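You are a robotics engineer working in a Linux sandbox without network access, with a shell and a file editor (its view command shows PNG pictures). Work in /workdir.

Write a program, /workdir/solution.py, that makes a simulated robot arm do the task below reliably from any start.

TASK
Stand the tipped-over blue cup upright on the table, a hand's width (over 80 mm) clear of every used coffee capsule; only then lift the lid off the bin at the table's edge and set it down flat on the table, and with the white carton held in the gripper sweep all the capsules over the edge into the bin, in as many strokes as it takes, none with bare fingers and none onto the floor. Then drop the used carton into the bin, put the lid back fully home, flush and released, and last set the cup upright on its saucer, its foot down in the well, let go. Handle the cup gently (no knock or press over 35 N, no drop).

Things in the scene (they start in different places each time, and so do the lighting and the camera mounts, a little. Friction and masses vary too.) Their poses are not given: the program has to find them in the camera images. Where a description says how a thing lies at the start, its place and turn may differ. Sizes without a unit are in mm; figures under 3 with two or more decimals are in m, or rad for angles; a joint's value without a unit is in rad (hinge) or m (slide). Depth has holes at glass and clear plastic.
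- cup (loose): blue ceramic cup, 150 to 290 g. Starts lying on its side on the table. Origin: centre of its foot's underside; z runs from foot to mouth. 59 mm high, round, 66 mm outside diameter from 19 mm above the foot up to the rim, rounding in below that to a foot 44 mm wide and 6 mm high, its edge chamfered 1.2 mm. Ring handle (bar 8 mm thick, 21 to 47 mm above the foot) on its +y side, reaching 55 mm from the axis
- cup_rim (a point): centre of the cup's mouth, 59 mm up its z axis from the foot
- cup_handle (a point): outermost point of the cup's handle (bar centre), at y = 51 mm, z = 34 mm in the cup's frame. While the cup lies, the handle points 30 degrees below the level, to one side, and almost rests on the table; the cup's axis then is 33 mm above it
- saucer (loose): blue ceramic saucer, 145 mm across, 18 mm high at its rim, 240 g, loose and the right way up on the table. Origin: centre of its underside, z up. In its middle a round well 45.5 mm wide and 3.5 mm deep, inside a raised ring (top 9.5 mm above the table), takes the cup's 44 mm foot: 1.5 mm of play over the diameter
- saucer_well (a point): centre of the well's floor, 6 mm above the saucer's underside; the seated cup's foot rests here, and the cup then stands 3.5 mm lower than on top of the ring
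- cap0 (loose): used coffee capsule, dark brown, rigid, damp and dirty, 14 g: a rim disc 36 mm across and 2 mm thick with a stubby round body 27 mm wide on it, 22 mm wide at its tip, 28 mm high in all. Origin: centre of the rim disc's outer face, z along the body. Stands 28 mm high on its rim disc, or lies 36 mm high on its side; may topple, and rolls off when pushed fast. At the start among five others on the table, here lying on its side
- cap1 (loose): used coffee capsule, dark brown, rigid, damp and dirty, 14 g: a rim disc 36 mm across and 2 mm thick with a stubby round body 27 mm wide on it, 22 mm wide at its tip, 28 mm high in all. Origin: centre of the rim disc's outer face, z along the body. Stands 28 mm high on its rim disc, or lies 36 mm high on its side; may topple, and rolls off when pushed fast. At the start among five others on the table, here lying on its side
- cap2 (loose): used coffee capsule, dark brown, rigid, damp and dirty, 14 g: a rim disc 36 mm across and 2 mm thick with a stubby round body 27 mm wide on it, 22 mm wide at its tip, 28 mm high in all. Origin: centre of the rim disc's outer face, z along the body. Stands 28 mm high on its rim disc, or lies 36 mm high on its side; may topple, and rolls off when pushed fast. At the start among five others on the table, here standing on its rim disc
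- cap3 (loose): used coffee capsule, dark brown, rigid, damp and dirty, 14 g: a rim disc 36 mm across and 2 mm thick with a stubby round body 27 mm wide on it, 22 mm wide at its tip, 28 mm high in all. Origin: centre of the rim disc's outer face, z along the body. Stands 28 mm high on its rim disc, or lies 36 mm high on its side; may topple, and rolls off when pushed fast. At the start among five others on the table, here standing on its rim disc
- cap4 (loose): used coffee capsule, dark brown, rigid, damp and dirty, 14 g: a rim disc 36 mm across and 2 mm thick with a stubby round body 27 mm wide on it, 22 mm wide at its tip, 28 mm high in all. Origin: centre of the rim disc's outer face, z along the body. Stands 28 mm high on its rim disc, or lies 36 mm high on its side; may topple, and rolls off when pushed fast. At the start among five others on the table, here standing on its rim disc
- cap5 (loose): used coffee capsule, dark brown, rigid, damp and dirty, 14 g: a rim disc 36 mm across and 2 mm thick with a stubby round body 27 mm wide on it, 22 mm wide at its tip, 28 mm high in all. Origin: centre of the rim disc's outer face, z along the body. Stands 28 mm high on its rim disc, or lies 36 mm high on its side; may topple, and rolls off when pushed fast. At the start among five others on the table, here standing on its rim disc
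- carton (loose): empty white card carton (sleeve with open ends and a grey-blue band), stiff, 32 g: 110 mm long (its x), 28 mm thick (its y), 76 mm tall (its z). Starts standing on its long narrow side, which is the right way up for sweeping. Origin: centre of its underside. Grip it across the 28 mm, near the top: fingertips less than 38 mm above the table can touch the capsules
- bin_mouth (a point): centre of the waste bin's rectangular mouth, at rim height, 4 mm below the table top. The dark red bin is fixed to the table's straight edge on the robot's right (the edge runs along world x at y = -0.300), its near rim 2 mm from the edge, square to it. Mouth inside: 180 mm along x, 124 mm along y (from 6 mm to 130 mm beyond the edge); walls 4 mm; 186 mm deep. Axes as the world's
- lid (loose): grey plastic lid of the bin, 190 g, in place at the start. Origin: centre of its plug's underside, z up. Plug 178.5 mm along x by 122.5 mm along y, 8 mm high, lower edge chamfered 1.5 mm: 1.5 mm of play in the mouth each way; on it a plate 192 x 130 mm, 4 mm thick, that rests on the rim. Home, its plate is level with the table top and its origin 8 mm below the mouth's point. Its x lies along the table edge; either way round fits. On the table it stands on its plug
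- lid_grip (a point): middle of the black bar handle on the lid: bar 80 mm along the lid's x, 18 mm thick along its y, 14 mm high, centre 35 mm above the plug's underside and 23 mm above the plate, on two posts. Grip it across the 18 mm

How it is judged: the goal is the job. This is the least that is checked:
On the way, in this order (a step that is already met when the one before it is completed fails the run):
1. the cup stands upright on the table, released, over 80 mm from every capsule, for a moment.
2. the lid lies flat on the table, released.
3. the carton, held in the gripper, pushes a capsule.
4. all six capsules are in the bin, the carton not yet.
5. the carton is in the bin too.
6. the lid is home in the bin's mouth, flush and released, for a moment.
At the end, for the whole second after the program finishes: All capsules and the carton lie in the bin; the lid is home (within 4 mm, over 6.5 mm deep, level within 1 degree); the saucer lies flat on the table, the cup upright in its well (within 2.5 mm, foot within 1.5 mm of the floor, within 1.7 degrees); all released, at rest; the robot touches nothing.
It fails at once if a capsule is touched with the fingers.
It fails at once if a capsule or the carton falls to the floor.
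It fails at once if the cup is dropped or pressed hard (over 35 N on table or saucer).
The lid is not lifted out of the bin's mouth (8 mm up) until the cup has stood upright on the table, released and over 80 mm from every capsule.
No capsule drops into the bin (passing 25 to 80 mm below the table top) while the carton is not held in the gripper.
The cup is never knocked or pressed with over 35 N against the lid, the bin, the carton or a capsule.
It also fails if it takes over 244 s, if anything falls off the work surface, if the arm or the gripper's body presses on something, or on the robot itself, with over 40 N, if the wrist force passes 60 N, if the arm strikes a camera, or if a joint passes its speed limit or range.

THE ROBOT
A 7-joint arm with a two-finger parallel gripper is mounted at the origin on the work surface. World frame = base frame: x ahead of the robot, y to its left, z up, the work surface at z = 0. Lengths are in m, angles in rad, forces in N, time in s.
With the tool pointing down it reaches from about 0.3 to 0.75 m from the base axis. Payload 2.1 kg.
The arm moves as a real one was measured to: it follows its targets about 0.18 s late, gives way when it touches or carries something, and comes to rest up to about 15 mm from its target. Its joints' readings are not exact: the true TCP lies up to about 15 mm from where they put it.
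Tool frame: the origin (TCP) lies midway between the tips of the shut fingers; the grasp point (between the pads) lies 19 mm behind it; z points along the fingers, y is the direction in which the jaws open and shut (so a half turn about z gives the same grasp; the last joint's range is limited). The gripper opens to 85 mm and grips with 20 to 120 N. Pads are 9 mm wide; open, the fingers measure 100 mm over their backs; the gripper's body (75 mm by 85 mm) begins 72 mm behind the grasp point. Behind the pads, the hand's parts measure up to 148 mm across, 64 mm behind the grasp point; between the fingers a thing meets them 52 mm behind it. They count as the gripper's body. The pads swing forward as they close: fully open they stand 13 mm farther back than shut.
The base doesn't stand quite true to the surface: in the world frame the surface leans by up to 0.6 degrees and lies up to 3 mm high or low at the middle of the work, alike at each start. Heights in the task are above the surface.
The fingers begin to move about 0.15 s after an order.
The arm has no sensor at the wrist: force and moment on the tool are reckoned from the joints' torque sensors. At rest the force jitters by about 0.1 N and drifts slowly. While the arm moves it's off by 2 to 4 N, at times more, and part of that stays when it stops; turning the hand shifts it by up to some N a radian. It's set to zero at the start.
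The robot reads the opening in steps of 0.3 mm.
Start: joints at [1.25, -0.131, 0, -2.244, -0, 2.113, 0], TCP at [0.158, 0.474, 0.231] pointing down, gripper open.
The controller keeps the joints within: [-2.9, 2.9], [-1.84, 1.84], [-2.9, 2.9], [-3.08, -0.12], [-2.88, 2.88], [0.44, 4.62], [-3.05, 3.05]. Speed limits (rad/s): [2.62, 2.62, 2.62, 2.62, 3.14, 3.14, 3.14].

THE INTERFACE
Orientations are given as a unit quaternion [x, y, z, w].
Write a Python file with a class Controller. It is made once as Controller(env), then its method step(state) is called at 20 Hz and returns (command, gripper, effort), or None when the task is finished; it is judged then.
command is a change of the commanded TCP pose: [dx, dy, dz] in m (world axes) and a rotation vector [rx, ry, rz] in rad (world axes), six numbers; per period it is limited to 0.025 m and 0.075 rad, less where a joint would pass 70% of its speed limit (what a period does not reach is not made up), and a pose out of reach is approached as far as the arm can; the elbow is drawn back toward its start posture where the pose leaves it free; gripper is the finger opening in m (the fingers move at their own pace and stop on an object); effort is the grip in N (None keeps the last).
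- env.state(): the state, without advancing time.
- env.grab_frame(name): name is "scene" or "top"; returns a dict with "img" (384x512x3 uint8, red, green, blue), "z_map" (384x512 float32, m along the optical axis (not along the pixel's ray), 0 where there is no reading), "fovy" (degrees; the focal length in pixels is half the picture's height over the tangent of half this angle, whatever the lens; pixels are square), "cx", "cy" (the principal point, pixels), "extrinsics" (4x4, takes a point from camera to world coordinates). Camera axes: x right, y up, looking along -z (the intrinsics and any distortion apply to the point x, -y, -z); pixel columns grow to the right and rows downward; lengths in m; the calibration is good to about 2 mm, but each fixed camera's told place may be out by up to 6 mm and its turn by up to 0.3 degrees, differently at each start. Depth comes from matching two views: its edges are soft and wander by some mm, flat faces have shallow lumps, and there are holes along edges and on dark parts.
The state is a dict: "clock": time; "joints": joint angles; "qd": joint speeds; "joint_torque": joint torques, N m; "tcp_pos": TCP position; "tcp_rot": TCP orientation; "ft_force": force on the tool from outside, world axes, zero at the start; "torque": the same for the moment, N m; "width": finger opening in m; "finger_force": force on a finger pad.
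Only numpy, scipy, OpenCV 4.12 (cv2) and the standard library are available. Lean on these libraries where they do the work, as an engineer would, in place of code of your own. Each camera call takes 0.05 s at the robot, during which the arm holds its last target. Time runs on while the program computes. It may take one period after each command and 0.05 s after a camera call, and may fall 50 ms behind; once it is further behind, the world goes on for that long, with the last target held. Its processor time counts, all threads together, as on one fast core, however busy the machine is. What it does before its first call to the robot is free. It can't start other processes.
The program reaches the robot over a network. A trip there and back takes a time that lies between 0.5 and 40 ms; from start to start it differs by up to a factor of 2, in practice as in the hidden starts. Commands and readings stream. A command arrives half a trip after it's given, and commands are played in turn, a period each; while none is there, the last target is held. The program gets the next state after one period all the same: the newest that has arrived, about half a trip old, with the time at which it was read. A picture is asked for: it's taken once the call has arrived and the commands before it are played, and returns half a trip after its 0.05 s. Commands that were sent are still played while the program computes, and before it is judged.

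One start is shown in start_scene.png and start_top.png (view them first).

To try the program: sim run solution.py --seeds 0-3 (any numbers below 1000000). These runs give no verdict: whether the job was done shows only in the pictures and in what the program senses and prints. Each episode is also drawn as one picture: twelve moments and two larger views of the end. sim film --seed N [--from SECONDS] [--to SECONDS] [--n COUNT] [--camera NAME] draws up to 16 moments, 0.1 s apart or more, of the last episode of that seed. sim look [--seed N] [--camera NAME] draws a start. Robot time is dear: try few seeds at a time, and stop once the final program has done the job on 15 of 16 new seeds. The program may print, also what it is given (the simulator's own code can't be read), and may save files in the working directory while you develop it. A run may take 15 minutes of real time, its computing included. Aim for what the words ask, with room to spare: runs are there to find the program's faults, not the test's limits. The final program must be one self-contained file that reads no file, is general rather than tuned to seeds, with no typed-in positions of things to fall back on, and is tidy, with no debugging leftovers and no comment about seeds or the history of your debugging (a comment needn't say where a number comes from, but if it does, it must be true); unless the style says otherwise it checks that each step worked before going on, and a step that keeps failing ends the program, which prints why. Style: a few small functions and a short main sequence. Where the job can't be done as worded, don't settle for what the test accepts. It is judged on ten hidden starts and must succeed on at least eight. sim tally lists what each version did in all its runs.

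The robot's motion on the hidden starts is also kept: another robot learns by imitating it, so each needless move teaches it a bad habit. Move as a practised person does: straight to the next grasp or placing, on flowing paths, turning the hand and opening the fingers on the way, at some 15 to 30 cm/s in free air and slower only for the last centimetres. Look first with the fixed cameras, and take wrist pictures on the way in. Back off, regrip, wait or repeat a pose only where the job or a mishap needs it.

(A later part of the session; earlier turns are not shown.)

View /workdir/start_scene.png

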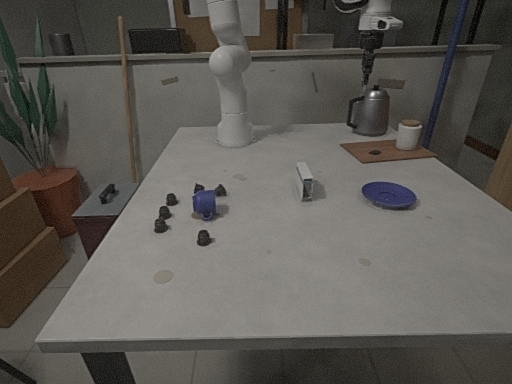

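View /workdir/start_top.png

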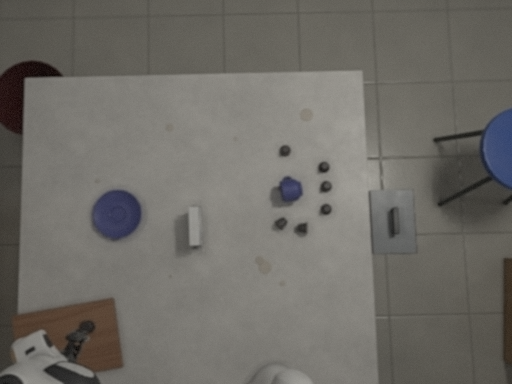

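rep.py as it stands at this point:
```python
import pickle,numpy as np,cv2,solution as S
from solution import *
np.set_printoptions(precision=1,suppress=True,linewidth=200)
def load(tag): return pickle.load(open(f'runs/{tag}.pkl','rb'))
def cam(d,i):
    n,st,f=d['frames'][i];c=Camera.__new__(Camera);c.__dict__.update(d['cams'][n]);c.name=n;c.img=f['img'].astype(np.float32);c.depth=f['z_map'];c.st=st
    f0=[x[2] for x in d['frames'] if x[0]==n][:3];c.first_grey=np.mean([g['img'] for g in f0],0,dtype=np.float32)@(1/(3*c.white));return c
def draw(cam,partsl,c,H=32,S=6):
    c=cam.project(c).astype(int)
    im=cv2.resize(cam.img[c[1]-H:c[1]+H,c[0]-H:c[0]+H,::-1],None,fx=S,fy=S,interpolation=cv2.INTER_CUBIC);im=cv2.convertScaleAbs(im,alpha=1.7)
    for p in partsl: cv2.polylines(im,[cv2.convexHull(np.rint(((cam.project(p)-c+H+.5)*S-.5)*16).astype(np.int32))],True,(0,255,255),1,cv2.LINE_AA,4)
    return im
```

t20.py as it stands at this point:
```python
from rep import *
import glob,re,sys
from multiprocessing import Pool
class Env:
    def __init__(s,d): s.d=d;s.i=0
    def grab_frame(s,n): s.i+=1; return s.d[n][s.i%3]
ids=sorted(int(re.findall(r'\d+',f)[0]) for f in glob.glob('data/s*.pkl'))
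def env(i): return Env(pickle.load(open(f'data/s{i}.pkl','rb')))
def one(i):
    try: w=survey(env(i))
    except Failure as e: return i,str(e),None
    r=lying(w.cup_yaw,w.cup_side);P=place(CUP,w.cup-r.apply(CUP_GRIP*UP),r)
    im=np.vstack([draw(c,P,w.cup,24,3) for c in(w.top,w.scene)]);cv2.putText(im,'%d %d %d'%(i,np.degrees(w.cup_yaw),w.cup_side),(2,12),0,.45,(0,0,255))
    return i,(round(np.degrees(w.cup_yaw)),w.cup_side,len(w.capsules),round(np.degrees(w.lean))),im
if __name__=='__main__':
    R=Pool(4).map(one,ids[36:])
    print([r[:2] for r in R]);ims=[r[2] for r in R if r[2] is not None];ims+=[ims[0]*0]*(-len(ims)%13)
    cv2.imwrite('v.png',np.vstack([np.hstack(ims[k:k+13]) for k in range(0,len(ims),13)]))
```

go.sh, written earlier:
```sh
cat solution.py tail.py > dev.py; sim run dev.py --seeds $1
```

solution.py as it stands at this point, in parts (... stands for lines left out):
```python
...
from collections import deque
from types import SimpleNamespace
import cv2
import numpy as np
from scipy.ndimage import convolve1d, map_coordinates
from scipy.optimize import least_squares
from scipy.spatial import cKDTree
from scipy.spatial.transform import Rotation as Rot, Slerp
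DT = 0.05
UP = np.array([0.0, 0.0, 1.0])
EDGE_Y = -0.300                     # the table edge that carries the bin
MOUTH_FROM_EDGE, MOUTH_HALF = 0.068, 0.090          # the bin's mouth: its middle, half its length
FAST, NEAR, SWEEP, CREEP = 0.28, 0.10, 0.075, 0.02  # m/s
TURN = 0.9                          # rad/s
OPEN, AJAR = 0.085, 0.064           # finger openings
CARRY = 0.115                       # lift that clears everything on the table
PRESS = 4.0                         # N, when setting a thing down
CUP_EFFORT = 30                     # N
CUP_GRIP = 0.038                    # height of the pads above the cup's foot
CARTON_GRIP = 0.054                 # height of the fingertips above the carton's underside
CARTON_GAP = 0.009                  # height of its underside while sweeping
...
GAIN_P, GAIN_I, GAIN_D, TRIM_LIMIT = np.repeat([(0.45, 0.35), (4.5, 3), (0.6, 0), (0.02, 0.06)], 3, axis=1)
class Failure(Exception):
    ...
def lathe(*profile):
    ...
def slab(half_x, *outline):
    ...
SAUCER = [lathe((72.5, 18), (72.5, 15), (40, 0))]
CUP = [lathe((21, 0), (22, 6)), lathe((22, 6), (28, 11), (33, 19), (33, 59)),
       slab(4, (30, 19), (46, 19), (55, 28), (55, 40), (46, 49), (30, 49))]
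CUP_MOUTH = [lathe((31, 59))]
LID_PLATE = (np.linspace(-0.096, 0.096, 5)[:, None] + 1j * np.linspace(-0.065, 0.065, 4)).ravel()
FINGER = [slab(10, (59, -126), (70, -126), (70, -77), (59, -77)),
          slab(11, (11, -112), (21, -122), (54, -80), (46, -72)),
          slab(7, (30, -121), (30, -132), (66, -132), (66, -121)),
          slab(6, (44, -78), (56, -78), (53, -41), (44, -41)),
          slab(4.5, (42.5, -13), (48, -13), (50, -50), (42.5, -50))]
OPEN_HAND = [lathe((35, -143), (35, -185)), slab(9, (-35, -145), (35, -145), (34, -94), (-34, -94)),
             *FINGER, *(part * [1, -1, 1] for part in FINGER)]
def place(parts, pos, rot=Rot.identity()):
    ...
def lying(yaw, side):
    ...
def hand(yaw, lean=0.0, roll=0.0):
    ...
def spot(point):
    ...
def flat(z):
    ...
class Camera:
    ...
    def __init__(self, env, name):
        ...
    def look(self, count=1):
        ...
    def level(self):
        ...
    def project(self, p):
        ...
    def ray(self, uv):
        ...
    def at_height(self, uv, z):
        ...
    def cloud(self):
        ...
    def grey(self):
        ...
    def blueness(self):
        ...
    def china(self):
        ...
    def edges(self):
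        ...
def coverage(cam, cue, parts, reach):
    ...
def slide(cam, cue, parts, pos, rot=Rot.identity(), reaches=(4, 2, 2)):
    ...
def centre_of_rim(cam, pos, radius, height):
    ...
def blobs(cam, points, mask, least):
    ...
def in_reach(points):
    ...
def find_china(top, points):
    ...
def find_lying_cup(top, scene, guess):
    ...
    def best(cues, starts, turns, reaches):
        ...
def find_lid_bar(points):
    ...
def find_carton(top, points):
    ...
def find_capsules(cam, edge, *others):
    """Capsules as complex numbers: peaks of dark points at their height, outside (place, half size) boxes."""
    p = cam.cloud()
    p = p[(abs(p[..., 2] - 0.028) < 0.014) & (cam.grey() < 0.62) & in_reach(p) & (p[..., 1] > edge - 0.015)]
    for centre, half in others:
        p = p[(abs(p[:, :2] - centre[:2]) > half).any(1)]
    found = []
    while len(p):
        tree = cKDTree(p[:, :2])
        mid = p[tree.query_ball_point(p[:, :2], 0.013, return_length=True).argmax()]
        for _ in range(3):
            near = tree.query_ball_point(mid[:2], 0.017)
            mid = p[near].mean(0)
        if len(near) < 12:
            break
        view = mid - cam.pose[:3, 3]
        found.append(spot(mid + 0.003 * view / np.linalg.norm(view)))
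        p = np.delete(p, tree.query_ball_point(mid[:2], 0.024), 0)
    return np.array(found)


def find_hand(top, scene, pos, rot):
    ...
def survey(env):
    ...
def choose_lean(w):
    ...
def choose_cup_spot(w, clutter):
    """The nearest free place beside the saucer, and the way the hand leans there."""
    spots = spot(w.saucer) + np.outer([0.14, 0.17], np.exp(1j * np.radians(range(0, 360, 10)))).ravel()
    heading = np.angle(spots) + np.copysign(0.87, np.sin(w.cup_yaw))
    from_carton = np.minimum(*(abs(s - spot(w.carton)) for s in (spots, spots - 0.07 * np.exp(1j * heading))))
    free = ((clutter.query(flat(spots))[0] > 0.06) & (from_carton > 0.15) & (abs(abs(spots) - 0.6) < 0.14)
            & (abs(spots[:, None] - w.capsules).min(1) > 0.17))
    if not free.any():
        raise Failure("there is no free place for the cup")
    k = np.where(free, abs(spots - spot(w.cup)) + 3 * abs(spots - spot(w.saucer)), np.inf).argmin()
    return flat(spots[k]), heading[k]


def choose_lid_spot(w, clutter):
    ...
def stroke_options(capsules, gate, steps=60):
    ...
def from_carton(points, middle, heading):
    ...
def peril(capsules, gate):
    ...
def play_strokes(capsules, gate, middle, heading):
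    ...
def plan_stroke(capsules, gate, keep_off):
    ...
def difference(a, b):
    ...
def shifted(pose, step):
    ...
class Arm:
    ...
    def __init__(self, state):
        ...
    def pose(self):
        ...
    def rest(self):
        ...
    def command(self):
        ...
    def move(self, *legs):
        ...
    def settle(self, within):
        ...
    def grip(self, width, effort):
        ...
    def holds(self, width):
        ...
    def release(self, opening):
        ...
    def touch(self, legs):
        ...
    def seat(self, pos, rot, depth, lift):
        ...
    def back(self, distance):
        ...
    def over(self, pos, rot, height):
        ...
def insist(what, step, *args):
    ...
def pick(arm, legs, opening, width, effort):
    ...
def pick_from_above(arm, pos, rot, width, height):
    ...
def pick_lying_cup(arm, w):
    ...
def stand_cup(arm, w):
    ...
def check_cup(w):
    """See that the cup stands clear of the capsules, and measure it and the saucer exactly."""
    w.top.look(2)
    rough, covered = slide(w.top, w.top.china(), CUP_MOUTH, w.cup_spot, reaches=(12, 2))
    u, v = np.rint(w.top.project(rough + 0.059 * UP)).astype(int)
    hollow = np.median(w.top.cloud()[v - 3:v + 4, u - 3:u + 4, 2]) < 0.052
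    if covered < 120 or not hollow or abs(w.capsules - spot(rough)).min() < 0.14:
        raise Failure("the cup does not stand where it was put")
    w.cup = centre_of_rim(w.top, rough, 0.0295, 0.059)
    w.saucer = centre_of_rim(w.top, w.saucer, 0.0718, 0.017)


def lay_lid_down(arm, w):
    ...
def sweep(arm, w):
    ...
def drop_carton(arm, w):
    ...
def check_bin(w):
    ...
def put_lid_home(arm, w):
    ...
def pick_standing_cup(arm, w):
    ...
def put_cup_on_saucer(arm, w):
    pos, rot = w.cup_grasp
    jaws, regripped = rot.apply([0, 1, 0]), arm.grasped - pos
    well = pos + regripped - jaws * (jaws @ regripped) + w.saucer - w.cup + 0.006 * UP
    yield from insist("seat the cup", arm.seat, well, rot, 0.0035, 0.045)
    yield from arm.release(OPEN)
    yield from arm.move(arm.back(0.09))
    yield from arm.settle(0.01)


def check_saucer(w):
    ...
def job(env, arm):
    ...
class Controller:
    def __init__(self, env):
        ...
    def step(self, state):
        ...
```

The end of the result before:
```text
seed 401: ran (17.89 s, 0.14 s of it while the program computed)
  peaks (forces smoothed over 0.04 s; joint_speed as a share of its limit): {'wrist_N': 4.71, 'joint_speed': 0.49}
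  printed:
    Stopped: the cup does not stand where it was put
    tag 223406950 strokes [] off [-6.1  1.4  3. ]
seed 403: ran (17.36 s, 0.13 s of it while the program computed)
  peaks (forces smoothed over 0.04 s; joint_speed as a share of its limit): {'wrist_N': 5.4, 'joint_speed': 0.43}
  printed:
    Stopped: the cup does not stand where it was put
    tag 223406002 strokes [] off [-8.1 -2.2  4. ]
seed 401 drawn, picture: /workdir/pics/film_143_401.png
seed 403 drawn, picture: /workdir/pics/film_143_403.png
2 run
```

```bash
cd /workdir; cat > t25.py <<'E'
from rep import *
import glob,os
ims=[]
for f in sorted(glob.glob('runs/*'),key=os.path.getmtime):
    d=load(f[5:-4]);w=d['w']
    if 'cams' not in d or not d['cams']: continue
    k=[i for i,x in enumerate(d['frames']) if x[0]=='top']
    if len(k)<7: continue
    c=cam(d,k[4]);c2=cam(d,k[5]);c.img=(c.img+c2.img)/2;D=np.array([c.depth,c2.depth]);c.depth=D.sum(0)/np.maximum((D>0).sum(0),1)
    r,cov=slide(c,c.china(),CUP_MOUTH,w['cup_spot'],reaches=(12,2));u,v=np.rint(c.project(r+.059*UP)).astype(int);P=c.cloud();Z=P[v-3:v+4,u-3:u+4,2]
    uv=np.dstack(np.indices(c.depth.shape)[::-1]);rad=np.linalg.norm(c.at_height(uv,.059)[...,:2]-r[:2],axis=-1);z=P[...,2];ok=c.depth>0
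    print(f[5:-4],round(cov),'med %.0f'%(np.median(Z)*1e3),'holes',(Z>.5).sum(),(r-w['cup_spot'])*1e3,'inner',np.percentile(z[ok&(rad<.02)],[10,50,90])*1e3,(ok&(rad<.02)).sum(),(rad<.02).sum(),'ring',np.percentile(z[ok&(rad>.024)&(rad<.032)],[50,90])*1e3)
    zz=cv2.applyColorMap(np.clip(z[v-20:v+20,u-20:u+20]/.08*255,0,255).astype(np.uint8),2);zz[~ok[v-20:v+20,u-20:u+20]]=255
    ims.append(np.vstack([draw(c,[lathe((31,59))+r],r+.059*UP,20,4),cv2.resize(zz,None,fx=4,fy=4,interpolation=0)]))
cv2.imwrite('v.png',np.hstack(ims[-11:]))
E
python3 t25.py
```

View /workdir/v.png

```text
217822656 335 med 10 holes 0 [ 4.1 -6.8  0. ] inner [ 7.5 10.9 19.4] 156 156 ring [32.2 39.9]
218882170 269 med 13 holes 0 [  1.7 -22.9   0. ] inner [ 9.7 13.3 16.9] 152 152 ring [30.2 39. ]
218937671 323 med 12 holes 0 [ 5.  -8.8  0. ] inner [ 9.1 12.4 15.9] 148 148 ring [29.7 38.2]
218961160 288 med 6 holes 0 [  4.1 -10.1   0. ] inner [ 4.1  7.8 15.4] 152 152 ring [28.5 37.2]
219142556 315 med 11 holes 0 [ 6.1 -5.6  0. ] inner [ 8.2 12.4 20.7] 141 141 ring [28.1 38. ]
219661551 280 med 9 holes 0 [ 2.8 -3.8  0. ] inner [ 7.3 11.5 17.3] 151 151 ring [29.6 40.4]
219670821 312 med 11 holes 0 [ 6.1 -4.3  0. ] inner [ 7.4 11.6 18.7] 141 141 ring [29.3 37.4]
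219673387 116 med 9 holes 0 [ 4.7 -2.9  0. ] inner [ 7.8 10.8 17.9] 151 151 ring [31.  40.7]
219679928 319 med 12 holes 0 [ 5.2 -8.   0. ] inner [ 8.7 12.6 18.6] 150 150 ring [29.4 38.6]
220321292 295 med 5 holes 0 [ 3.  -8.1  0. ] inner [ 2.1  6.7 13.2] 145 145 ring [27.  35.3]
220351285 315 med 9 holes 0 [ 2.2 -8.4  0. ] inner [ 5.4 10.9 20.3] 152 152 ring [32.1 39.7]
220367359 324 med 12 holes 0 [ 4.3 -2.3  0. ] inner [ 9.2 12.8 17.4] 145 145 ring [31.9 40.2]
220408040 339 med 10 holes 0 [ 4.6 -0.5  0. ] inner [ 7.3 11.4 17.6] 153 153 ring [31.4 40.7]
221179129 284 med 14 holes 0 [ 6.4 -9.2  0. ] inner [10.7 14.4 19.2] 143 143 ring [32.4 40.6]
221180776 375 med 8 holes 0 [ 6.  -1.5  0. ] inner [ 6.4 10.2 16.7] 163 163 ring [29.7 37.5]
221229503 331 med 11 holes 0 [ 4.7 -5.7  0. ] inner [ 8.  13.1 20.1] 146 146 ring [32.1 39.6]
221696465 343 med 9 holes 0 [3.5 0.4 0. ] inner [ 7.1 10.3 16. ] 151 151 ring [25.8 36.5]
221712621 265 med 10 holes 0 [ 6.3 -4.1  0. ] inner [ 7.8 11.4 17.7] 147 147 ring [28.1 38.8]
221715285 234 med 14 holes 0 [4.2 1.4 0. ] inner [10.6 15.6 25.8] 146 146 ring [26.7 37.9]
221746126 330 med 12 holes 0 [ 4.6 -5.7  0. ] inner [ 9.4 13.7 20.1] 147 147 ring [34.2 40.7]
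222761314 334 med 11 holes 0 [ 6.9 -3.   0. ] inner [ 7.9 11.6 17.4] 151 151 ring [28.1 36.8]
222768553 337 med 10 holes 0 [ 4.9 -0.7  0. ] inner [ 8.6 11.4 16.8] 153 153 ring [29.1 37.8]
222773767 175 med 7 holes 0 [4.7 3.6 0. ] inner [ 3.9  7.3 11. ] 151 151 ring [23.2 33.8]
222780863 303 med 8 holes 0 [9.5 0.2 0. ] inner [ 6.1  9.2 14.6] 158 158 ring [27.4 33.6]
223406002 -8 med 9 holes 0 [ 0.9 -2.5  0. ] inner [ 6.4 10.9 18.7] 148 148 ring [29.9 37.7]
223406950 -146 med 12 holes 0 [-1.1  1.6  0. ] inner [ 9.7 13.1 21. ] 151 151 ring [31.4 36.7]
```

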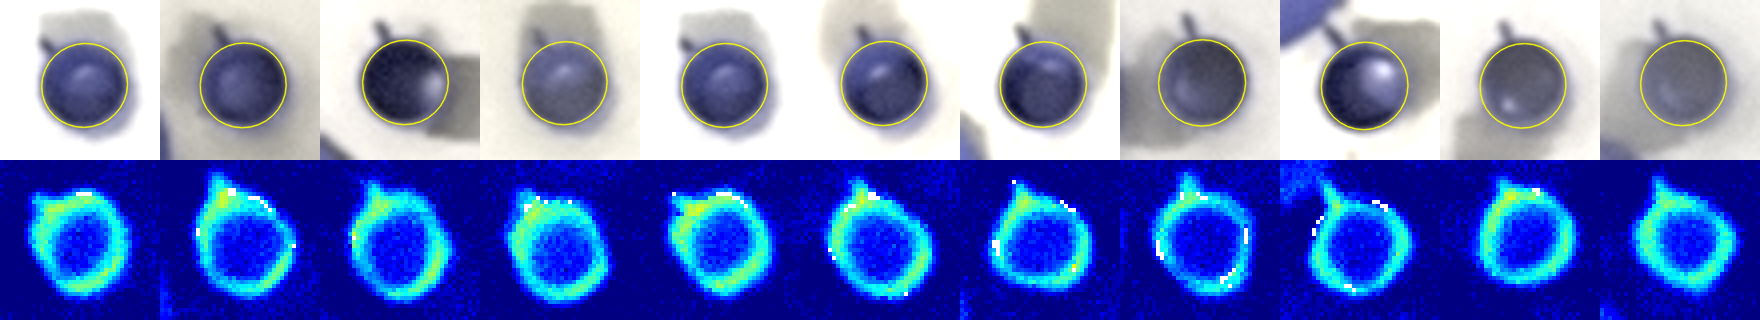

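```bash
cd /workdir; python3 - <<'E'
s=open('solution.py').read()
def rep(a,b):
    global s
    assert s.count(a)==1,a
    s=s.replace(a,b)
a=s.index('    rough, covered = slide(');b=s.index('        raise Failure("the cup does not stand where')
s=s[:a]+'''    rough = slide(w.top, w.top.china() + 10 * w.top.edges(), CUP_MOUTH, w.cup_spot, reaches=(8, 2))[0]
    heights = w.top.cloud()[..., 2]
    floor, wall = (np.median(map_coordinates(heights, w.top.project(rough + lathe((r, 59))).T[::-1], order=0))
                   for r in (10, 28))
    if floor > 0.035 or wall < 0.012 or abs(w.capsules - spot(rough)).min() < 0.14:
'''+s[b:]
open('solution.py','w').write(s)
E
cat > t26.py <<'E'
from t20 import *
import os
def one(i):
    w=survey(env(i));top,sc=w.top,w.scene;P=top.cloud()
    m=top.blueness()>.12;n,lab,st,cen=cv2.connectedComponentsWithStats((m&in_reach(P)&(P[...,1]>EDGE_Y)).astype(np.uint8));sz=np.sort(st[1:,4])[::-1].tolist()+[0]
    Q=sc.cloud();g=sc.grey();cnt=[];gr=[]
    for c in w.capsules:
        k=(abs(Q[...,2]-.028)<.014)&(abs(Q[...,0]+1j*Q[...,1]-c)<.019);cnt.append((k&(g<.62)).sum());gr.append(np.median(g[k]) if k.any() else 0)
    cs=find_capsules(sc,w.gate.imag,(w.cup,.06),(w.saucer,.1),(w.carton,.075));D=abs(cs[:,None]-w.capsules)
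    gt=[np.median(top.grey()[(abs(P[...,2]-.028)<.014)&(abs(P[...,0]+1j*P[...,1]-c)<.015)]) for c in w.capsules]
    kk=(abs(P[...,2]-.07)<.025)&(np.linalg.norm(P[...,:2]-w.carton[:2],axis=-1)<.06)
    return i,sz[0],sz[1],sz[2],min(cnt),np.median(cnt),max(gr)*100,max(gt)*100,len(cs),(D.min(1)>.02).sum(),np.median(D.min(1))*1e3,np.percentile(top.grey()[kk],10)*100,np.percentile(top.blueness()[kk],90)*100
if __name__=='__main__':
    R=np.array(Pool(4).map(one,ids));np.set_printoptions(precision=0)
    print('id saucer cup third mincnt medcnt greyS greyT n phantom err cartongrey cartonblue')
    for q in(0,5,50,95,100):print(np.percentile(R,q,0))
    print(R[R[:,9]>0]);print(R[R[:,8]<5])
    for f in sorted(glob.glob('runs/*'),key=os.path.getmtime):
        d=load(f[5:-4]);w=d['w']
        if 'cams' not in d or not d['cams']: continue
        k=[i for i,x in enumerate(d['frames']) if x[0]=='top'];ks=[i for i,x in enumerate(d['frames']) if x[0]=='scene']
        if len(k)<7: continue
        c=cam(d,k[4]);c.img=(c.img+cam(d,k[5]).img)/2
        r=slide(c,c.china()+10*c.edges(),CUP_MOUTH,w['cup_spot'],reaches=(8,2))[0];h=c.cloud()[...,2]
        fw=[np.median(map_coordinates(h,c.project(r+lathe((q,59))).T[::-1],order=0))*1e3 for q in(10,28)]
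        t,s=cam(d,k[3]),cam(d,ks[3]);pos=t.st['tcp_pos']+d['log'][-1]['off'];rot=Rot.from_quat(t.st['tcp_rot'])
        sco=[slide(x,(np.clip((0.62-x.grey()/np.maximum(x.first_grey,0.1))/0.2,-1,1)*(x.first_grey>0.55)+5*x.edges()).astype(np.float32),OPEN_HAND,pos,rot,(2,))[1] for x in(t,s)]
        o=[]
        if len(k)>9:
            p=cam(d,k[6]).cloud()-w['bar']*[1,1,0];o=[(abs(p)<[.07,.045,.03]).all(-1).sum(),(abs(cam(d,-1).cloud()-w['saucer']-.05*UP)<[.045,.045,.02]).all(-1).sum()]
        print(f[5:-4],np.array(fw),((centre_of_rim(c,r,.0295,.059)-r)*1e3)[:2],'hand',np.array(sco),'bin,saucer',np.array(o))
E
python3 t26.py
```

```text
id saucer cup third mincnt medcnt greyS greyT n phantom err cartongrey cartonblue
[   0. 1073.  288.    1.   25.   42.   23.   33.    5.    0.    1.   67.    0.]
[   5. 1732.  306.    6.   31.   48.   26.   36.    6.    0.    2.   82.    0.]
[ 312. 1906.  384.   25.   39.   58.   32.   44.    6.    0.    3.   98.    3.]
[ 357. 2006.  434.   49.   51.   71.   44.   53.    6.    0.    5.  107.    6.]
[ 362. 2081.  455.   88.   57.   82.   57.   59.    7.    1.    6.  115.    7.]
[[   2. 1945.  400.   39.   41.   58.   29.   40.    7.    1.    3.  106.    4.]
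 [ 310. 1908.  433.    9.   39.   52.   29.   40.    7.    1.    5.  102.    3.]
 [ 327. 1967.  387.   35.   48.   62.   28.   42.    7.    1.    3.   98.    4.]
 [ 341. 1868.  306.   14.   25.   60.   24.   46.    7.    1.    4.   67.    2.]]
[]
217822656 [10. 34.] [-0.  1.] hand [1141.  751.] bin,saucer []
218882170 [13. 33.] [1. 1.] hand [953. 772.] bin,saucer []
218937671 [11. 32.] [0. 1.] hand [ 867. 1494.] bin,saucer []
218961160 [ 6. 31.] [1. 1.] hand [ 801. 1169.] bin,saucer []
219142556 [11. 28.] [0. 1.] hand [899. 957.] bin,saucer []
219661551 [11. 30.] [1. 1.] hand [1227.  751.] bin,saucer [  0 355]
219670821 [ 7. 30.] [0. 1.] hand [909. 949.] bin,saucer [  0 441]
219673387 [ 9. 30.] [-1.  1.] hand [ 904. 1338.] bin,saucer [  0 416]
219679928 [13. 30.] [1. 2.] hand [1309. 1198.] bin,saucer [  0 408]
220321292 [ 5. 32.] [1. 1.] hand [ 803. 1176.] bin,saucer [  0 375]
220351285 [11. 32.] [1. 1.] hand [1000.  912.] bin,saucer [  0 374]
220367359 [11. 37.] [0. 1.] hand [ 870. 1467.] bin,saucer [  0 347]
220408040 [ 9. 32.] [1. 1.] hand [660. 756.] bin,saucer [  0 396]
221179129 [15. 35.] [1. 2.] hand [ 773. 1143.] bin,saucer [  0 466]
221180776 [ 9. 29.] [-0.  1.] hand [819. 977.] bin,saucer [  0 337]
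221229503 [11. 33.] [0. 1.] hand [ 994. 1197.] bin,saucer []
221696465 [10. 26.] [ 1. -0.] hand [591. 802.] bin,saucer [  0 393]
221712621 [13. 33.] [1. 1.] hand [1013. 1241.] bin,saucer [  0 438]
221715285 [15. 30.] [-1.  0.] hand [ 611. 1090.] bin,saucer [  0 430]
221746126 [13. 34.] [0. 1.] hand [ 994. 1195.] bin,saucer [  0 458]
222761314 [10. 29.] [0. 0.] hand [434. 867.] bin,saucer [  0 384]
222768553 [ 9. 29.] [-0.  1.] hand [ 970. 1470.] bin,saucer [  0 366]
222773767 [ 4. 23.] [ 1. -2.] hand [ 627. 1099.] bin,saucer [  0 457]
222780863 [ 9. 32.] [-1.  1.] hand [1165. 1390.] bin,saucer [  0 381]
223406002 [ 8. 31.] [3. 1.] hand [ 599. 1038.] bin,saucer []
223406950 [13. 34.] [3. 0.] hand [ 524. 1077.] bin,saucer []
```

```bash
cd /workdir; cat > t27.py <<'E'
from t20 import *
import re,inspect
src=inspect.getsource(find_capsules);F={}
for th in('0.62','0.72'):
    ns=dict(vars(S));exec(src.replace('0.62',th).replace('found.append(spot(mid + 0.003 * view / np.linalg.norm(view)))','found.append((spot(mid),len(near)))').replace('np.array(found)','found').replace('if len(near) < 12','if len(near) < 5'),ns);F[th]=ns['find_capsules']
def one(i):
    w=survey(env(i));o={};_,cup=find_china(w.top,w.top.cloud())
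    for th,f in F.items():
        for n,r in(('top',f(w.top,w.gate.imag,(cup,.058),(w.saucer,.085),(w.carton,(.068,.05)))),('scene',f(w.scene,w.gate.imag,(w.cup,.06),(w.saucer,.1),(w.carton,.075)))):
            o[th,n]=[(i,abs(c-w.capsules).min(),k,np.round(c,2),round(abs(c-spot(w.cup))*1e3),round(abs(c-spot(w.carton))*1e3)) for c,k in r]
    return o
if __name__=='__main__':
    R=Pool(4).map(one,ids)
    for k in R[0]:
        A=sum((r[k] for r in R),[]);print(k,'real',sorted(a[2] for a in A if a[1]<.015)[:8],len([a for a in A if a[1]<.015]));print('  phantoms',[(a[0],round(a[1]*1e3),*a[2:]) for a in A if a[1]>=.015 and a[2]>=9])
    ims=[]
    for tag in('223406002','223406950','222773767'):
        d=load(tag);w=d['w'];k=[i for i,x in enumerate(d['frames']) if x[0]=='top'];c=cam(d,k[4]);c.img=(c.img+cam(d,k[5]).img)/2
        r=centre_of_rim(c,slide(c,c.china()+10*c.edges(),CUP_MOUTH,w['cup_spot'],reaches=(8,2))[0],.0295,.059);ims.append(draw(c,[lathe((29.5,59))+r],r+.059*UP,20,10))
    cv2.imwrite('v.png',np.hstack(ims))
E
python3 t27.py | sed 's/np.complex128//g'
```

View /workdir/v.png

```text
('0.62', 'top') real [29, 32, 36, 37, 38, 38, 38, 39] 600
  phantoms []
('0.62', 'scene') real [7, 25, 25, 27, 27, 28, 28, 28] 600
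  phantoms [(0, 28, 10, (0.68+0.07j), 105, 200), (2, 28, 13, (0.57-0.18j), 103, 369), (3, 32, 11, (0.53-0.14j), 111, 294), (7, 36, 9, (0.49-0.05j), 84, 231), (16, 39, 11, (0.51-0.05j), 80, 215), (22, 42, 10, (0.49-0.03j), 77, 190), (28, 28, 11, (0.67+0.03j), 99, 230), (33, 27, 11, (0.55-0.16j), 102, 376), (103, 25, 11, (0.64-0.14j), 111, 469), (310, 29, 12, (0.68-0.11j), 135, 357), (316, 22, 10, (0.62-0.11j), 119, 315), (325, 29, 10, (0.54-0.21j), 104, 333), (327, 32, 13, (0.48-0.04j), 85, 250), (330, 35, 10, (0.5+0.03j), 98, 199), (331, 34, 9, (0.47-0.13j), 152, 352), (335, 32, 11, (0.5-0.02j), 92, 161), (340, 29, 9, (0.42-0.04j), 146, 213), (341, 26, 15, (0.63-0.15j), 115, 419), (342, 41, 10, (0.44-0.02j), 154, 197), (343, 26, 9, (0.55-0.2j), 101, 350), (347, 30, 9, (0.43+0.02j), 165, 218), (349, 35, 10, (0.48-0.02j), 83, 175), (359, 42, 9, (0.48-0.06j), 81, 294), (360, 23, 9, (0.43-0.02j), 154, 232)]
('0.72', 'top') real [29, 32, 36, 37, 38, 38, 38, 39] 600
  phantoms []
('0.72', 'scene') real [9, 25, 26, 27, 28, 29, 29, 29] 600
  phantoms [(0, 29, 12, (0.68+0.07j), 104, 199), (0, 39, 11, (0.45+0j), 138, 143), (0, 25, 9, (0.52+0.01j), 75, 131), (2, 28, 13, (0.57-0.18j), 103, 369), (3, 32, 12, (0.53-0.14j), 112, 295), (5, 29, 9, (0.59-0.06j), 115, 338), (7, 36, 9, (0.49-0.05j), 84, 231), (10, 28, 9, (0.56-0.09j), 103, 323), (15, 28, 10, (0.43-0.04j), 133, 255), (16, 39, 11, (0.51-0.05j), 80, 215), (17, 24, 9, (0.68-0.03j), 105, 283), (22, 43, 10, (0.49-0.03j), 76, 192), (25, 32, 9, (0.6-0.09j), 126, 289), (25, 43, 10, (0.48+0.05j), 77, 118), (28, 29, 12, (0.67+0.03j), 98, 229), (28, 28, 9, (0.43+0.01j), 143, 146), (33, 29, 13, (0.55-0.16j), 103, 377), (34, 30, 9, (0.53-0.16j), 137, 344), (103, 25, 11, (0.64-0.14j), 111, 469), (305, 23, 11, (0.67+0.08j), 98, 285), (308, 26, 10, (0.42+0.02j), 123, 157), (310, 29, 13, (0.68-0.11j), 135, 357), (313, 44, 9, (0.5-0.07j), 74, 244), (316, 22, 10, (0.62-0.11j), 119, 315), (325, 29, 10, (0.54-0.21j), 104, 333), (327, 32, 13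, (0.48-0.04j), 85, 250), (329, 29, 9, (0.46-0.03j), 74, 197), (330, 35, 10, (0.5+0.03j), 98, 199), (331, 35, 11, (0.47-0.13j), 152, 351), (334, 44, 9, (0.48-0.03j), 74, 176), (335, 32, 11, (0.5-0.02j), 92, 161), (335, 25, 9, (0.54-0.11j), 121, 260), (335, 31, 9, (0.48-0.11j), 155, 244), (337, 44, 9, (0.51-0.04j), 81, 203), (340, 29, 9, (0.42-0.04j), 146, 213), (341, 26, 16, (0.63-0.15j), 115, 419), (342, 41, 10, (0.44-0.02j), 154, 197), (343, 26, 11, (0.55-0.2j), 100, 349), (346, 32, 9, (0.46-0.09j), 132, 289), (347, 30, 10, (0.43+0.02j), 165, 219), (349, 35, 10, (0.48-0.02j), 83, 175), (354, 26, 11, (0.59-0.13j), 98, 313), (355, 39, 12, (0.46-0.05j), 85, 265), (359, 42, 9, (0.48-0.06j), 81, 294), (360, 23, 9, (0.43-0.02j), 154, 232)]
```

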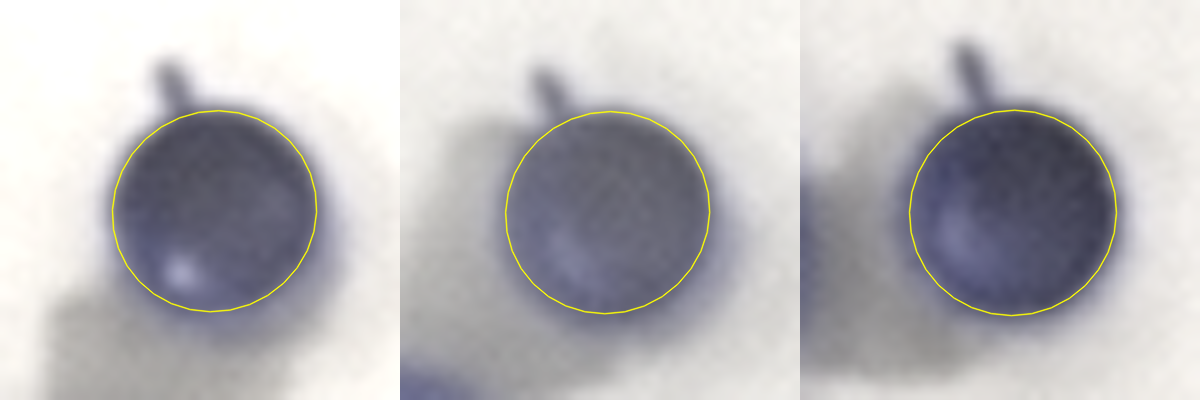

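```bash
cd /workdir; awk 'length>120' solution.py; md5sum solution.py; sim run solution.py --seeds 401,403,500-505
```

```text
3da276362e7d4f026143236bdb97cfdd  solution.py
seed 401: ran (66.47 s, 0.1 s of it while the program computed)
  peaks (forces smoothed over 0.04 s; joint_speed as a share of its limit): {'wrist_N': 6.83, 'joint_speed': 0.49}
  printed:
    Done
seed 403: ran (64.03 s, 0.09 s of it while the program computed)
  peaks (forces smoothed over 0.04 s; joint_speed as a share of its limit): {'wrist_N': 7.89, 'joint_speed': 0.43}
  printed:
    Done
seed 500: ran (71.41 s)
  peaks (forces smoothed over 0.04 s; joint_speed as a share of its limit): {'wrist_N': 13.08, 'joint_speed': 0.48}
  printed:
    Done
seed 501: ran (73.53 s, 0.07 s of it while the program computed)
  peaks (forces smoothed over 0.04 s; joint_speed as a share of its limit): {'wrist_N': 7.19, 'joint_speed': 0.37}
  printed:
    Done
seed 502: ran (68.23 s, 0.08 s of it while the program computed)
  peaks (forces smoothed over 0.04 s; joint_speed as a share of its limit): {'wrist_N': 12.06, 'joint_speed': 0.43}
  printed:
    Done
seed 503: ran (86.51 s, 0.07 s of it while the program computed)
  peaks (forces smoothed over 0.04 s; joint_speed as a share of its limit): {'wrist_N': 8.96, 'joint_speed': 0.53}
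  printed:
    Did not manage to seat the cup
    Done
seed 504: ran (64.51 s, 0.07 s of it while the program computed)
  peaks (forces smoothed over 0.04 s; joint_speed as a share of its limit): {'wrist_N': 6.95, 'joint_speed': 0.46}
  printed:
    Done
seed 505: ran (75.03 s, 0.08 s of it while the program computed)
  peaks (forces smoothed over 0.04 s; joint_speed as a share of its limit): {'wrist_N': 7.86, 'joint_speed': 0.43}
  printed:
    Done
seed 401 drawn, picture: /workdir/pics/film_151_401.png
seed 403 drawn, picture: /workdir/pics/film_151_403.png
seed 500 drawn, picture: /workdir/pics/film_151_500.png
seed 501 drawn, picture: /workdir/pics/film_151_501.png
seed 502 drawn, picture: /workdir/pics/film_151_502.png
seed 503 drawn, picture: /workdir/pics/film_151_503.png
seed 504 drawn, picture: /workdir/pics/film_151_504.png
seed 505 drawn, picture: /workdir/pics/film_151_505.png
8 run
```

View /workdir/pics/film_151_503.png

```bash
cd /workdir; sh go.sh 503
```

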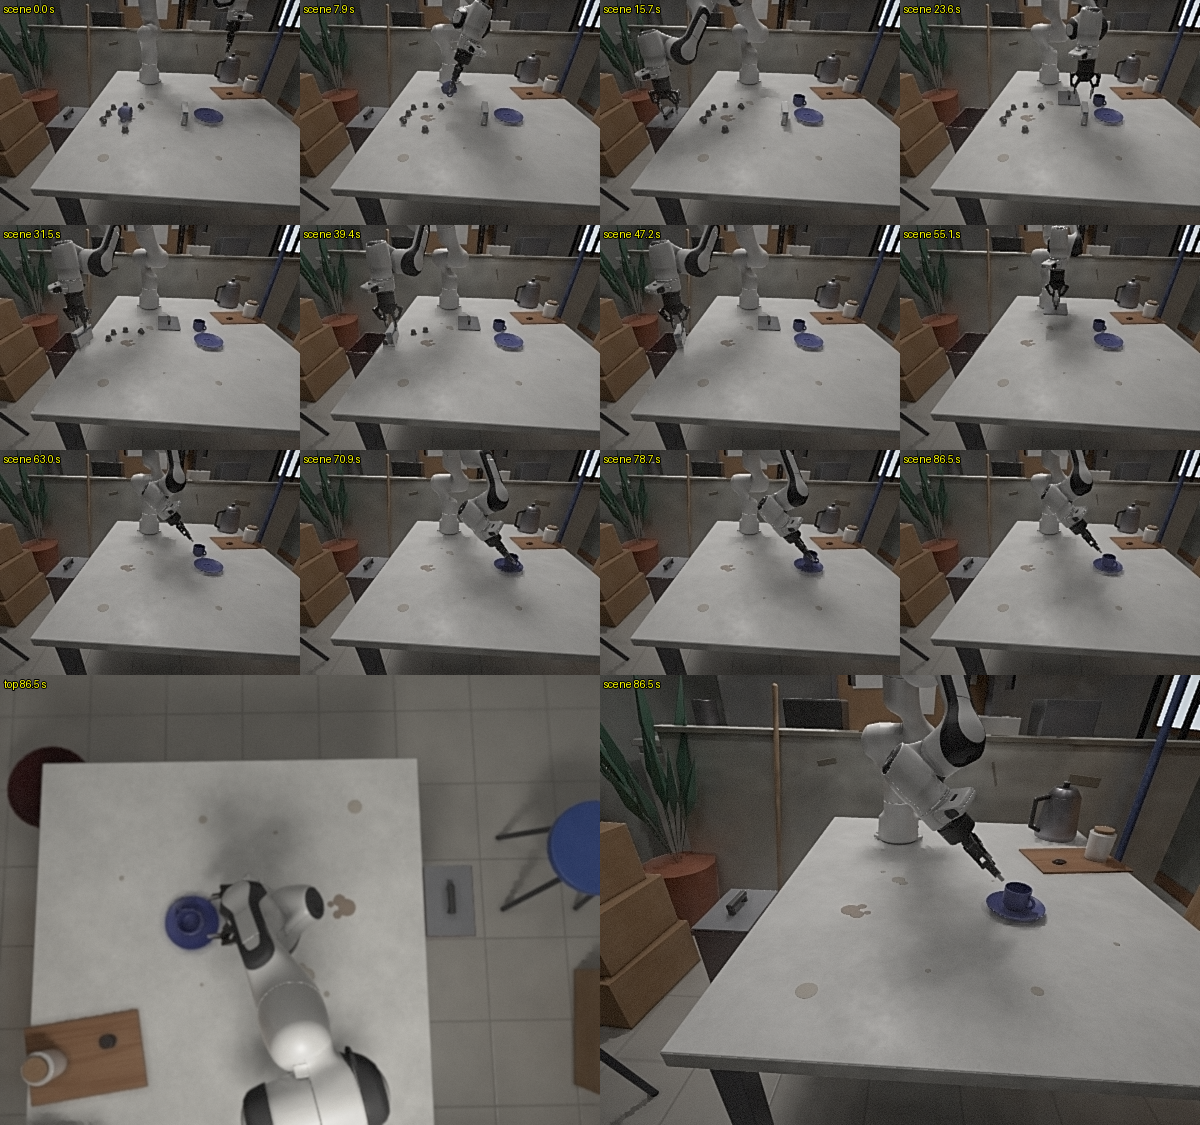

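```text
seed 503: ran (75.3 s, 0.21 s of it while the program computed)
  peaks (forces smoothed over 0.04 s; joint_speed as a share of its limit): {'wrist_N': 7.89, 'joint_speed': 0.53}
  printed:
    Done
    tag 224771426 strokes [6, 4, 2] off [-11.9   6.   -1. ]
    put_lid_home touch 1.4 end 1.4 search 0.00s xyerr [ 0.4 -0.2] moved [0. 0.]
    put_cup_on_saucer touch 4.1 end 2.1 search 4.35s xyerr [-0.9  0.3] moved [-0.7 -6. ]
seed 503 drawn, picture: /workdir/pics/film_152_503.png
1 run
```

```bash
cd /workdir; cp solution.py old_v7.py; cat > t28.py <<'E'
from rep import *
import glob,os
for f in sorted(glob.glob('runs/*'),key=os.path.getmtime):
    d=load(f[5:-4]);w=d['w'];L=[l for l in d['log'] if l['name'].startswith('put_cup') and l['name'].endswith('release')]
    if not L or 'cams' not in d: continue
    k=[i for i,x in enumerate(d['frames']) if x[0]=='top'];s1=centre_of_rim(cam(d,k[-1]),w['saucer'],.0718,.017)
    G=[l for l in d['log'] if l['name'].startswith('put_cup')];g=w['cup_grasp'][0];pre=[l for l in d['log'] if l['name']=='pick/grip'][-12:]
    print(f[5:-4],'cup',w['cup'][:2]*1e3,'move',(w['saucer']-w['cup'])[:2]*1e3,'resid',(L[0]['pos']-g-(s1-w['cup']))[:2]*1e3,(L[-1]['pos']-g-(s1-w['cup']))[:2]*1e3,'saucer moved',(s1-w['saucer'])[:2]*1e3,'grip from',(pre[0]['pos']-g)[:2]*1e3,'to',(G[0]['pos']-g)[:2]*1e3,round(np.degrees(w['heading'])))
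E
python3 t28.py
```

```text
219661551 cup [570.1 324.2] move [-141.2  -19.9] resid [1.8 1.6] [2.  1.9] saucer moved [-0.  -0.2] grip from [-0.6 -0.8] to [2.3 0.2] 80
219670821 cup [636.  265.2] move [-96.4 110. ] resid [ 1.2 -0.8] [2.2 0.1] saucer moved [-0.2  0.6] grip from [-1.9 -0.9] to [ 0.9 -0.5] 73
219673387 cup [587.6 287.5] move [-111.    91.2] resid [-0.   1.6] [0.9 1.9] saucer moved [0.8 0.4] grip from [-0.6 -0.7] to [2.  0.2] 76
219679928 cup [583.4 265.9] move [-96.6 115.2] resid [2.7 0.4] [3.1 0.9] saucer moved [-0.1  0.2] grip from [-1.  -0.9] to [ 1.9 -0.3] 75
220321292 cup [587.6 359.5] move [-140.4   11.2] resid [1.1 0.3] [1.9 1.6] saucer moved [-0.4 -0.1] grip from [-1.3 -1.2] to [ 1.3 -0.5] 82
220351285 cup [539.7 388.6] move [-105.2  -80. ] resid [1.  0.4] [ 0.4 -0.3] saucer moved [-3.3 -6.1] grip from [-0.2 -0.6] to [1.8 0.4] 86
220367359 cup [586.7 349.9] move [-144.8    5. ] resid [-0.6 -0.4] [1.6 1. ] saucer moved [ 2.  -5.5] grip from [-0.8 -0.9] to [ 1.6 -0.2] 81
220408040 cup [614.4 309.1] move [-148.9   24.9] resid [ 0.1 -1.6] [2. 0.] saucer moved [5.1 0.3] grip from [-0.7 -0.7] to [1.5 0.2] 77
221179129 cup [667.  296.2] move [-114.3  100.5] resid [ 2.5 -0. ] [3.1 0.4] saucer moved [-0.5 -0. ] grip from [-1.1 -1.3] to [ 1.4 -0.8] 75
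221180776 cup [313.1 356.8] move [133.1 -24.6] resid [ 1.1 -6.6] [ 3.  -4.8] saucer moved [2.3 2. ] grip from [-1.3 -1.2] to [1.6 0.1] 99
221696465 cup [577.3 239.9] move [-53.7 129.8] resid [1.1 0.6] [1.6 1.2] saucer moved [-0.2 -0.5] grip from [-1.2 -0.9] to [ 1.7 -0.2] 73
221712621 cup [604.3 324.8] move [-97.2 112.4] resid [4.3 0.8] [4.1 0.9] saucer moved [-4.6  4.1] grip from [-0.9 -1.2] to [ 2.3 -0.1] 79
221715285 cup [650.3 298.9] move [-140.8   21.7] resid [-0.2 -1.4] [ 0.8 -0.6] saucer moved [1.1 1.7] grip from [-1.7 -1. ] to [ 1.1 -1. ] 74
221746126 cup [645.  336.2] move [-136.7   52. ] resid [ 1.2 -0.4] [2.6 0.7] saucer moved [0.5 0.6] grip from [-1.1 -1.2] to [ 1.6 -0.7] 78
222761314 cup [630.8 333.2] move [-144.6  -21.7] resid [ 0.1 -1.3] [ 0.5 -0.9] saucer moved [0.5 1.1] grip from [-0.9 -1.4] to [ 1.7 -0.3] 78
222768553 cup [561.7 271.5] move [-75.1 120.8] resid [2.2 0.3] [2.4 0.7] saucer moved [-0.7  0.3] grip from [-1.  -0.8] to [ 1.9 -0.1] 76
222773767 cup [540.2 180.6] move [ -5.5 137.2] resid [ 2.1 -2.8] [ 2.3 -2. ] saucer moved [-0.3  2.9] grip from [-0.7 -0.5] to [ 2.2 -0.2] 68
222780863 cup [382.3 284. ] move [98.3 91.2] resid [ 2.8 -2.9] [ 2.3 -2.5] saucer moved [-0.6 -1.6] grip from [-0.5 -0.3] to [2.1 0. ] 87
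224771426 cup [356.8 303.2] move [133.4  25.5] resid [-2.6 -4.3] [-0.3 -3.1] saucer moved [ 1.5 -1.1] grip from [-0.5 -0.6] to [1.5 0.2] 91
```

```bash
cd /workdir; python3 - <<'E'
s=open('solution.py').read()
def rep(a,b):
    global s
    assert s.count(a)==1,a
    s=s.replace(a,b)
rep('''    k = np.where(free, abs(spots - spot(w.cup)) + 3 * abs(spots - spot(w.saucer)), np.inf).argmin()
''','''    aside = spots - spot(w.saucer)
    k = np.where(free, abs(spots - spot(w.cup)) + 3 * abs(aside) + 3 * np.maximum(-aside.real, 0), np.inf).argmin()
''')
rep('''"""The nearest free place beside the saucer, and the way the hand leans there."""''','''"""The nearest free place beside the saucer, by choice beyond it, and the way the hand leans there."""''')
rep('''    well = pos + regripped - jaws * (jaws @ regripped) + w.saucer - w.cup + 0.006 * UP
''','''    dragged = 0.5 * jaws * (jaws @ regripped)  # hand and cup both give way as the jaws close
    well = arm.grasped - dragged + w.saucer - w.cup + 0.006 * UP
''')
open('solution.py','w').write(s)
E
cat > t29.py <<'E'
from t20 import *
import old_v7 as O
def one(i):
    w=survey(env(i));v=O.survey(env(i))
    return i,(w.saucer-w.cup_spot)[:2]*1e3,(v.saucer-v.cup_spot)[:2]*1e3,w.cup_spot[:2]*1e3
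if __name__=='__main__':
    np.set_printoptions(precision=0)
    for r in Pool(4).map(one,ids):
        if abs(r[1]-r[2]).max()>1 or r[1][1]<-60 or r[1][0]>0: print(*r)
E
python3 t29.py
```

```text
7 [-107.  -90.] [-107.  -90.] [536. 395.]
9 [ -70. -121.] [ -70. -121.] [470. 406.]
10 [-121.  -70.] [-121.  -70.] [547. 445.]
19 [ -90. -107.] [138. -24.] [535. 440.]
20 [-121.  -70.] [-121.  -70.] [580. 345.]
301 [ -48. -132.] [121.  70.] [527. 519.]
312 [ -70. -121.] [138. -24.] [503. 463.]
324 [ -90. -107.] [ -90. -107.] [543. 431.]
327 [-107.  -90.] [-107.  -90.] [490. 426.]
329 [ -90. -107.] [ -90. -107.] [533. 391.]
332 [-132.  -48.] [132.  48.] [603. 408.]
339 [  24. -138.] [138. -24.] [534. 497.]
348 [-107.  -90.] [140.   0.] [578. 429.]
353 [-140.    0.] [107.  90.] [621. 373.]
```

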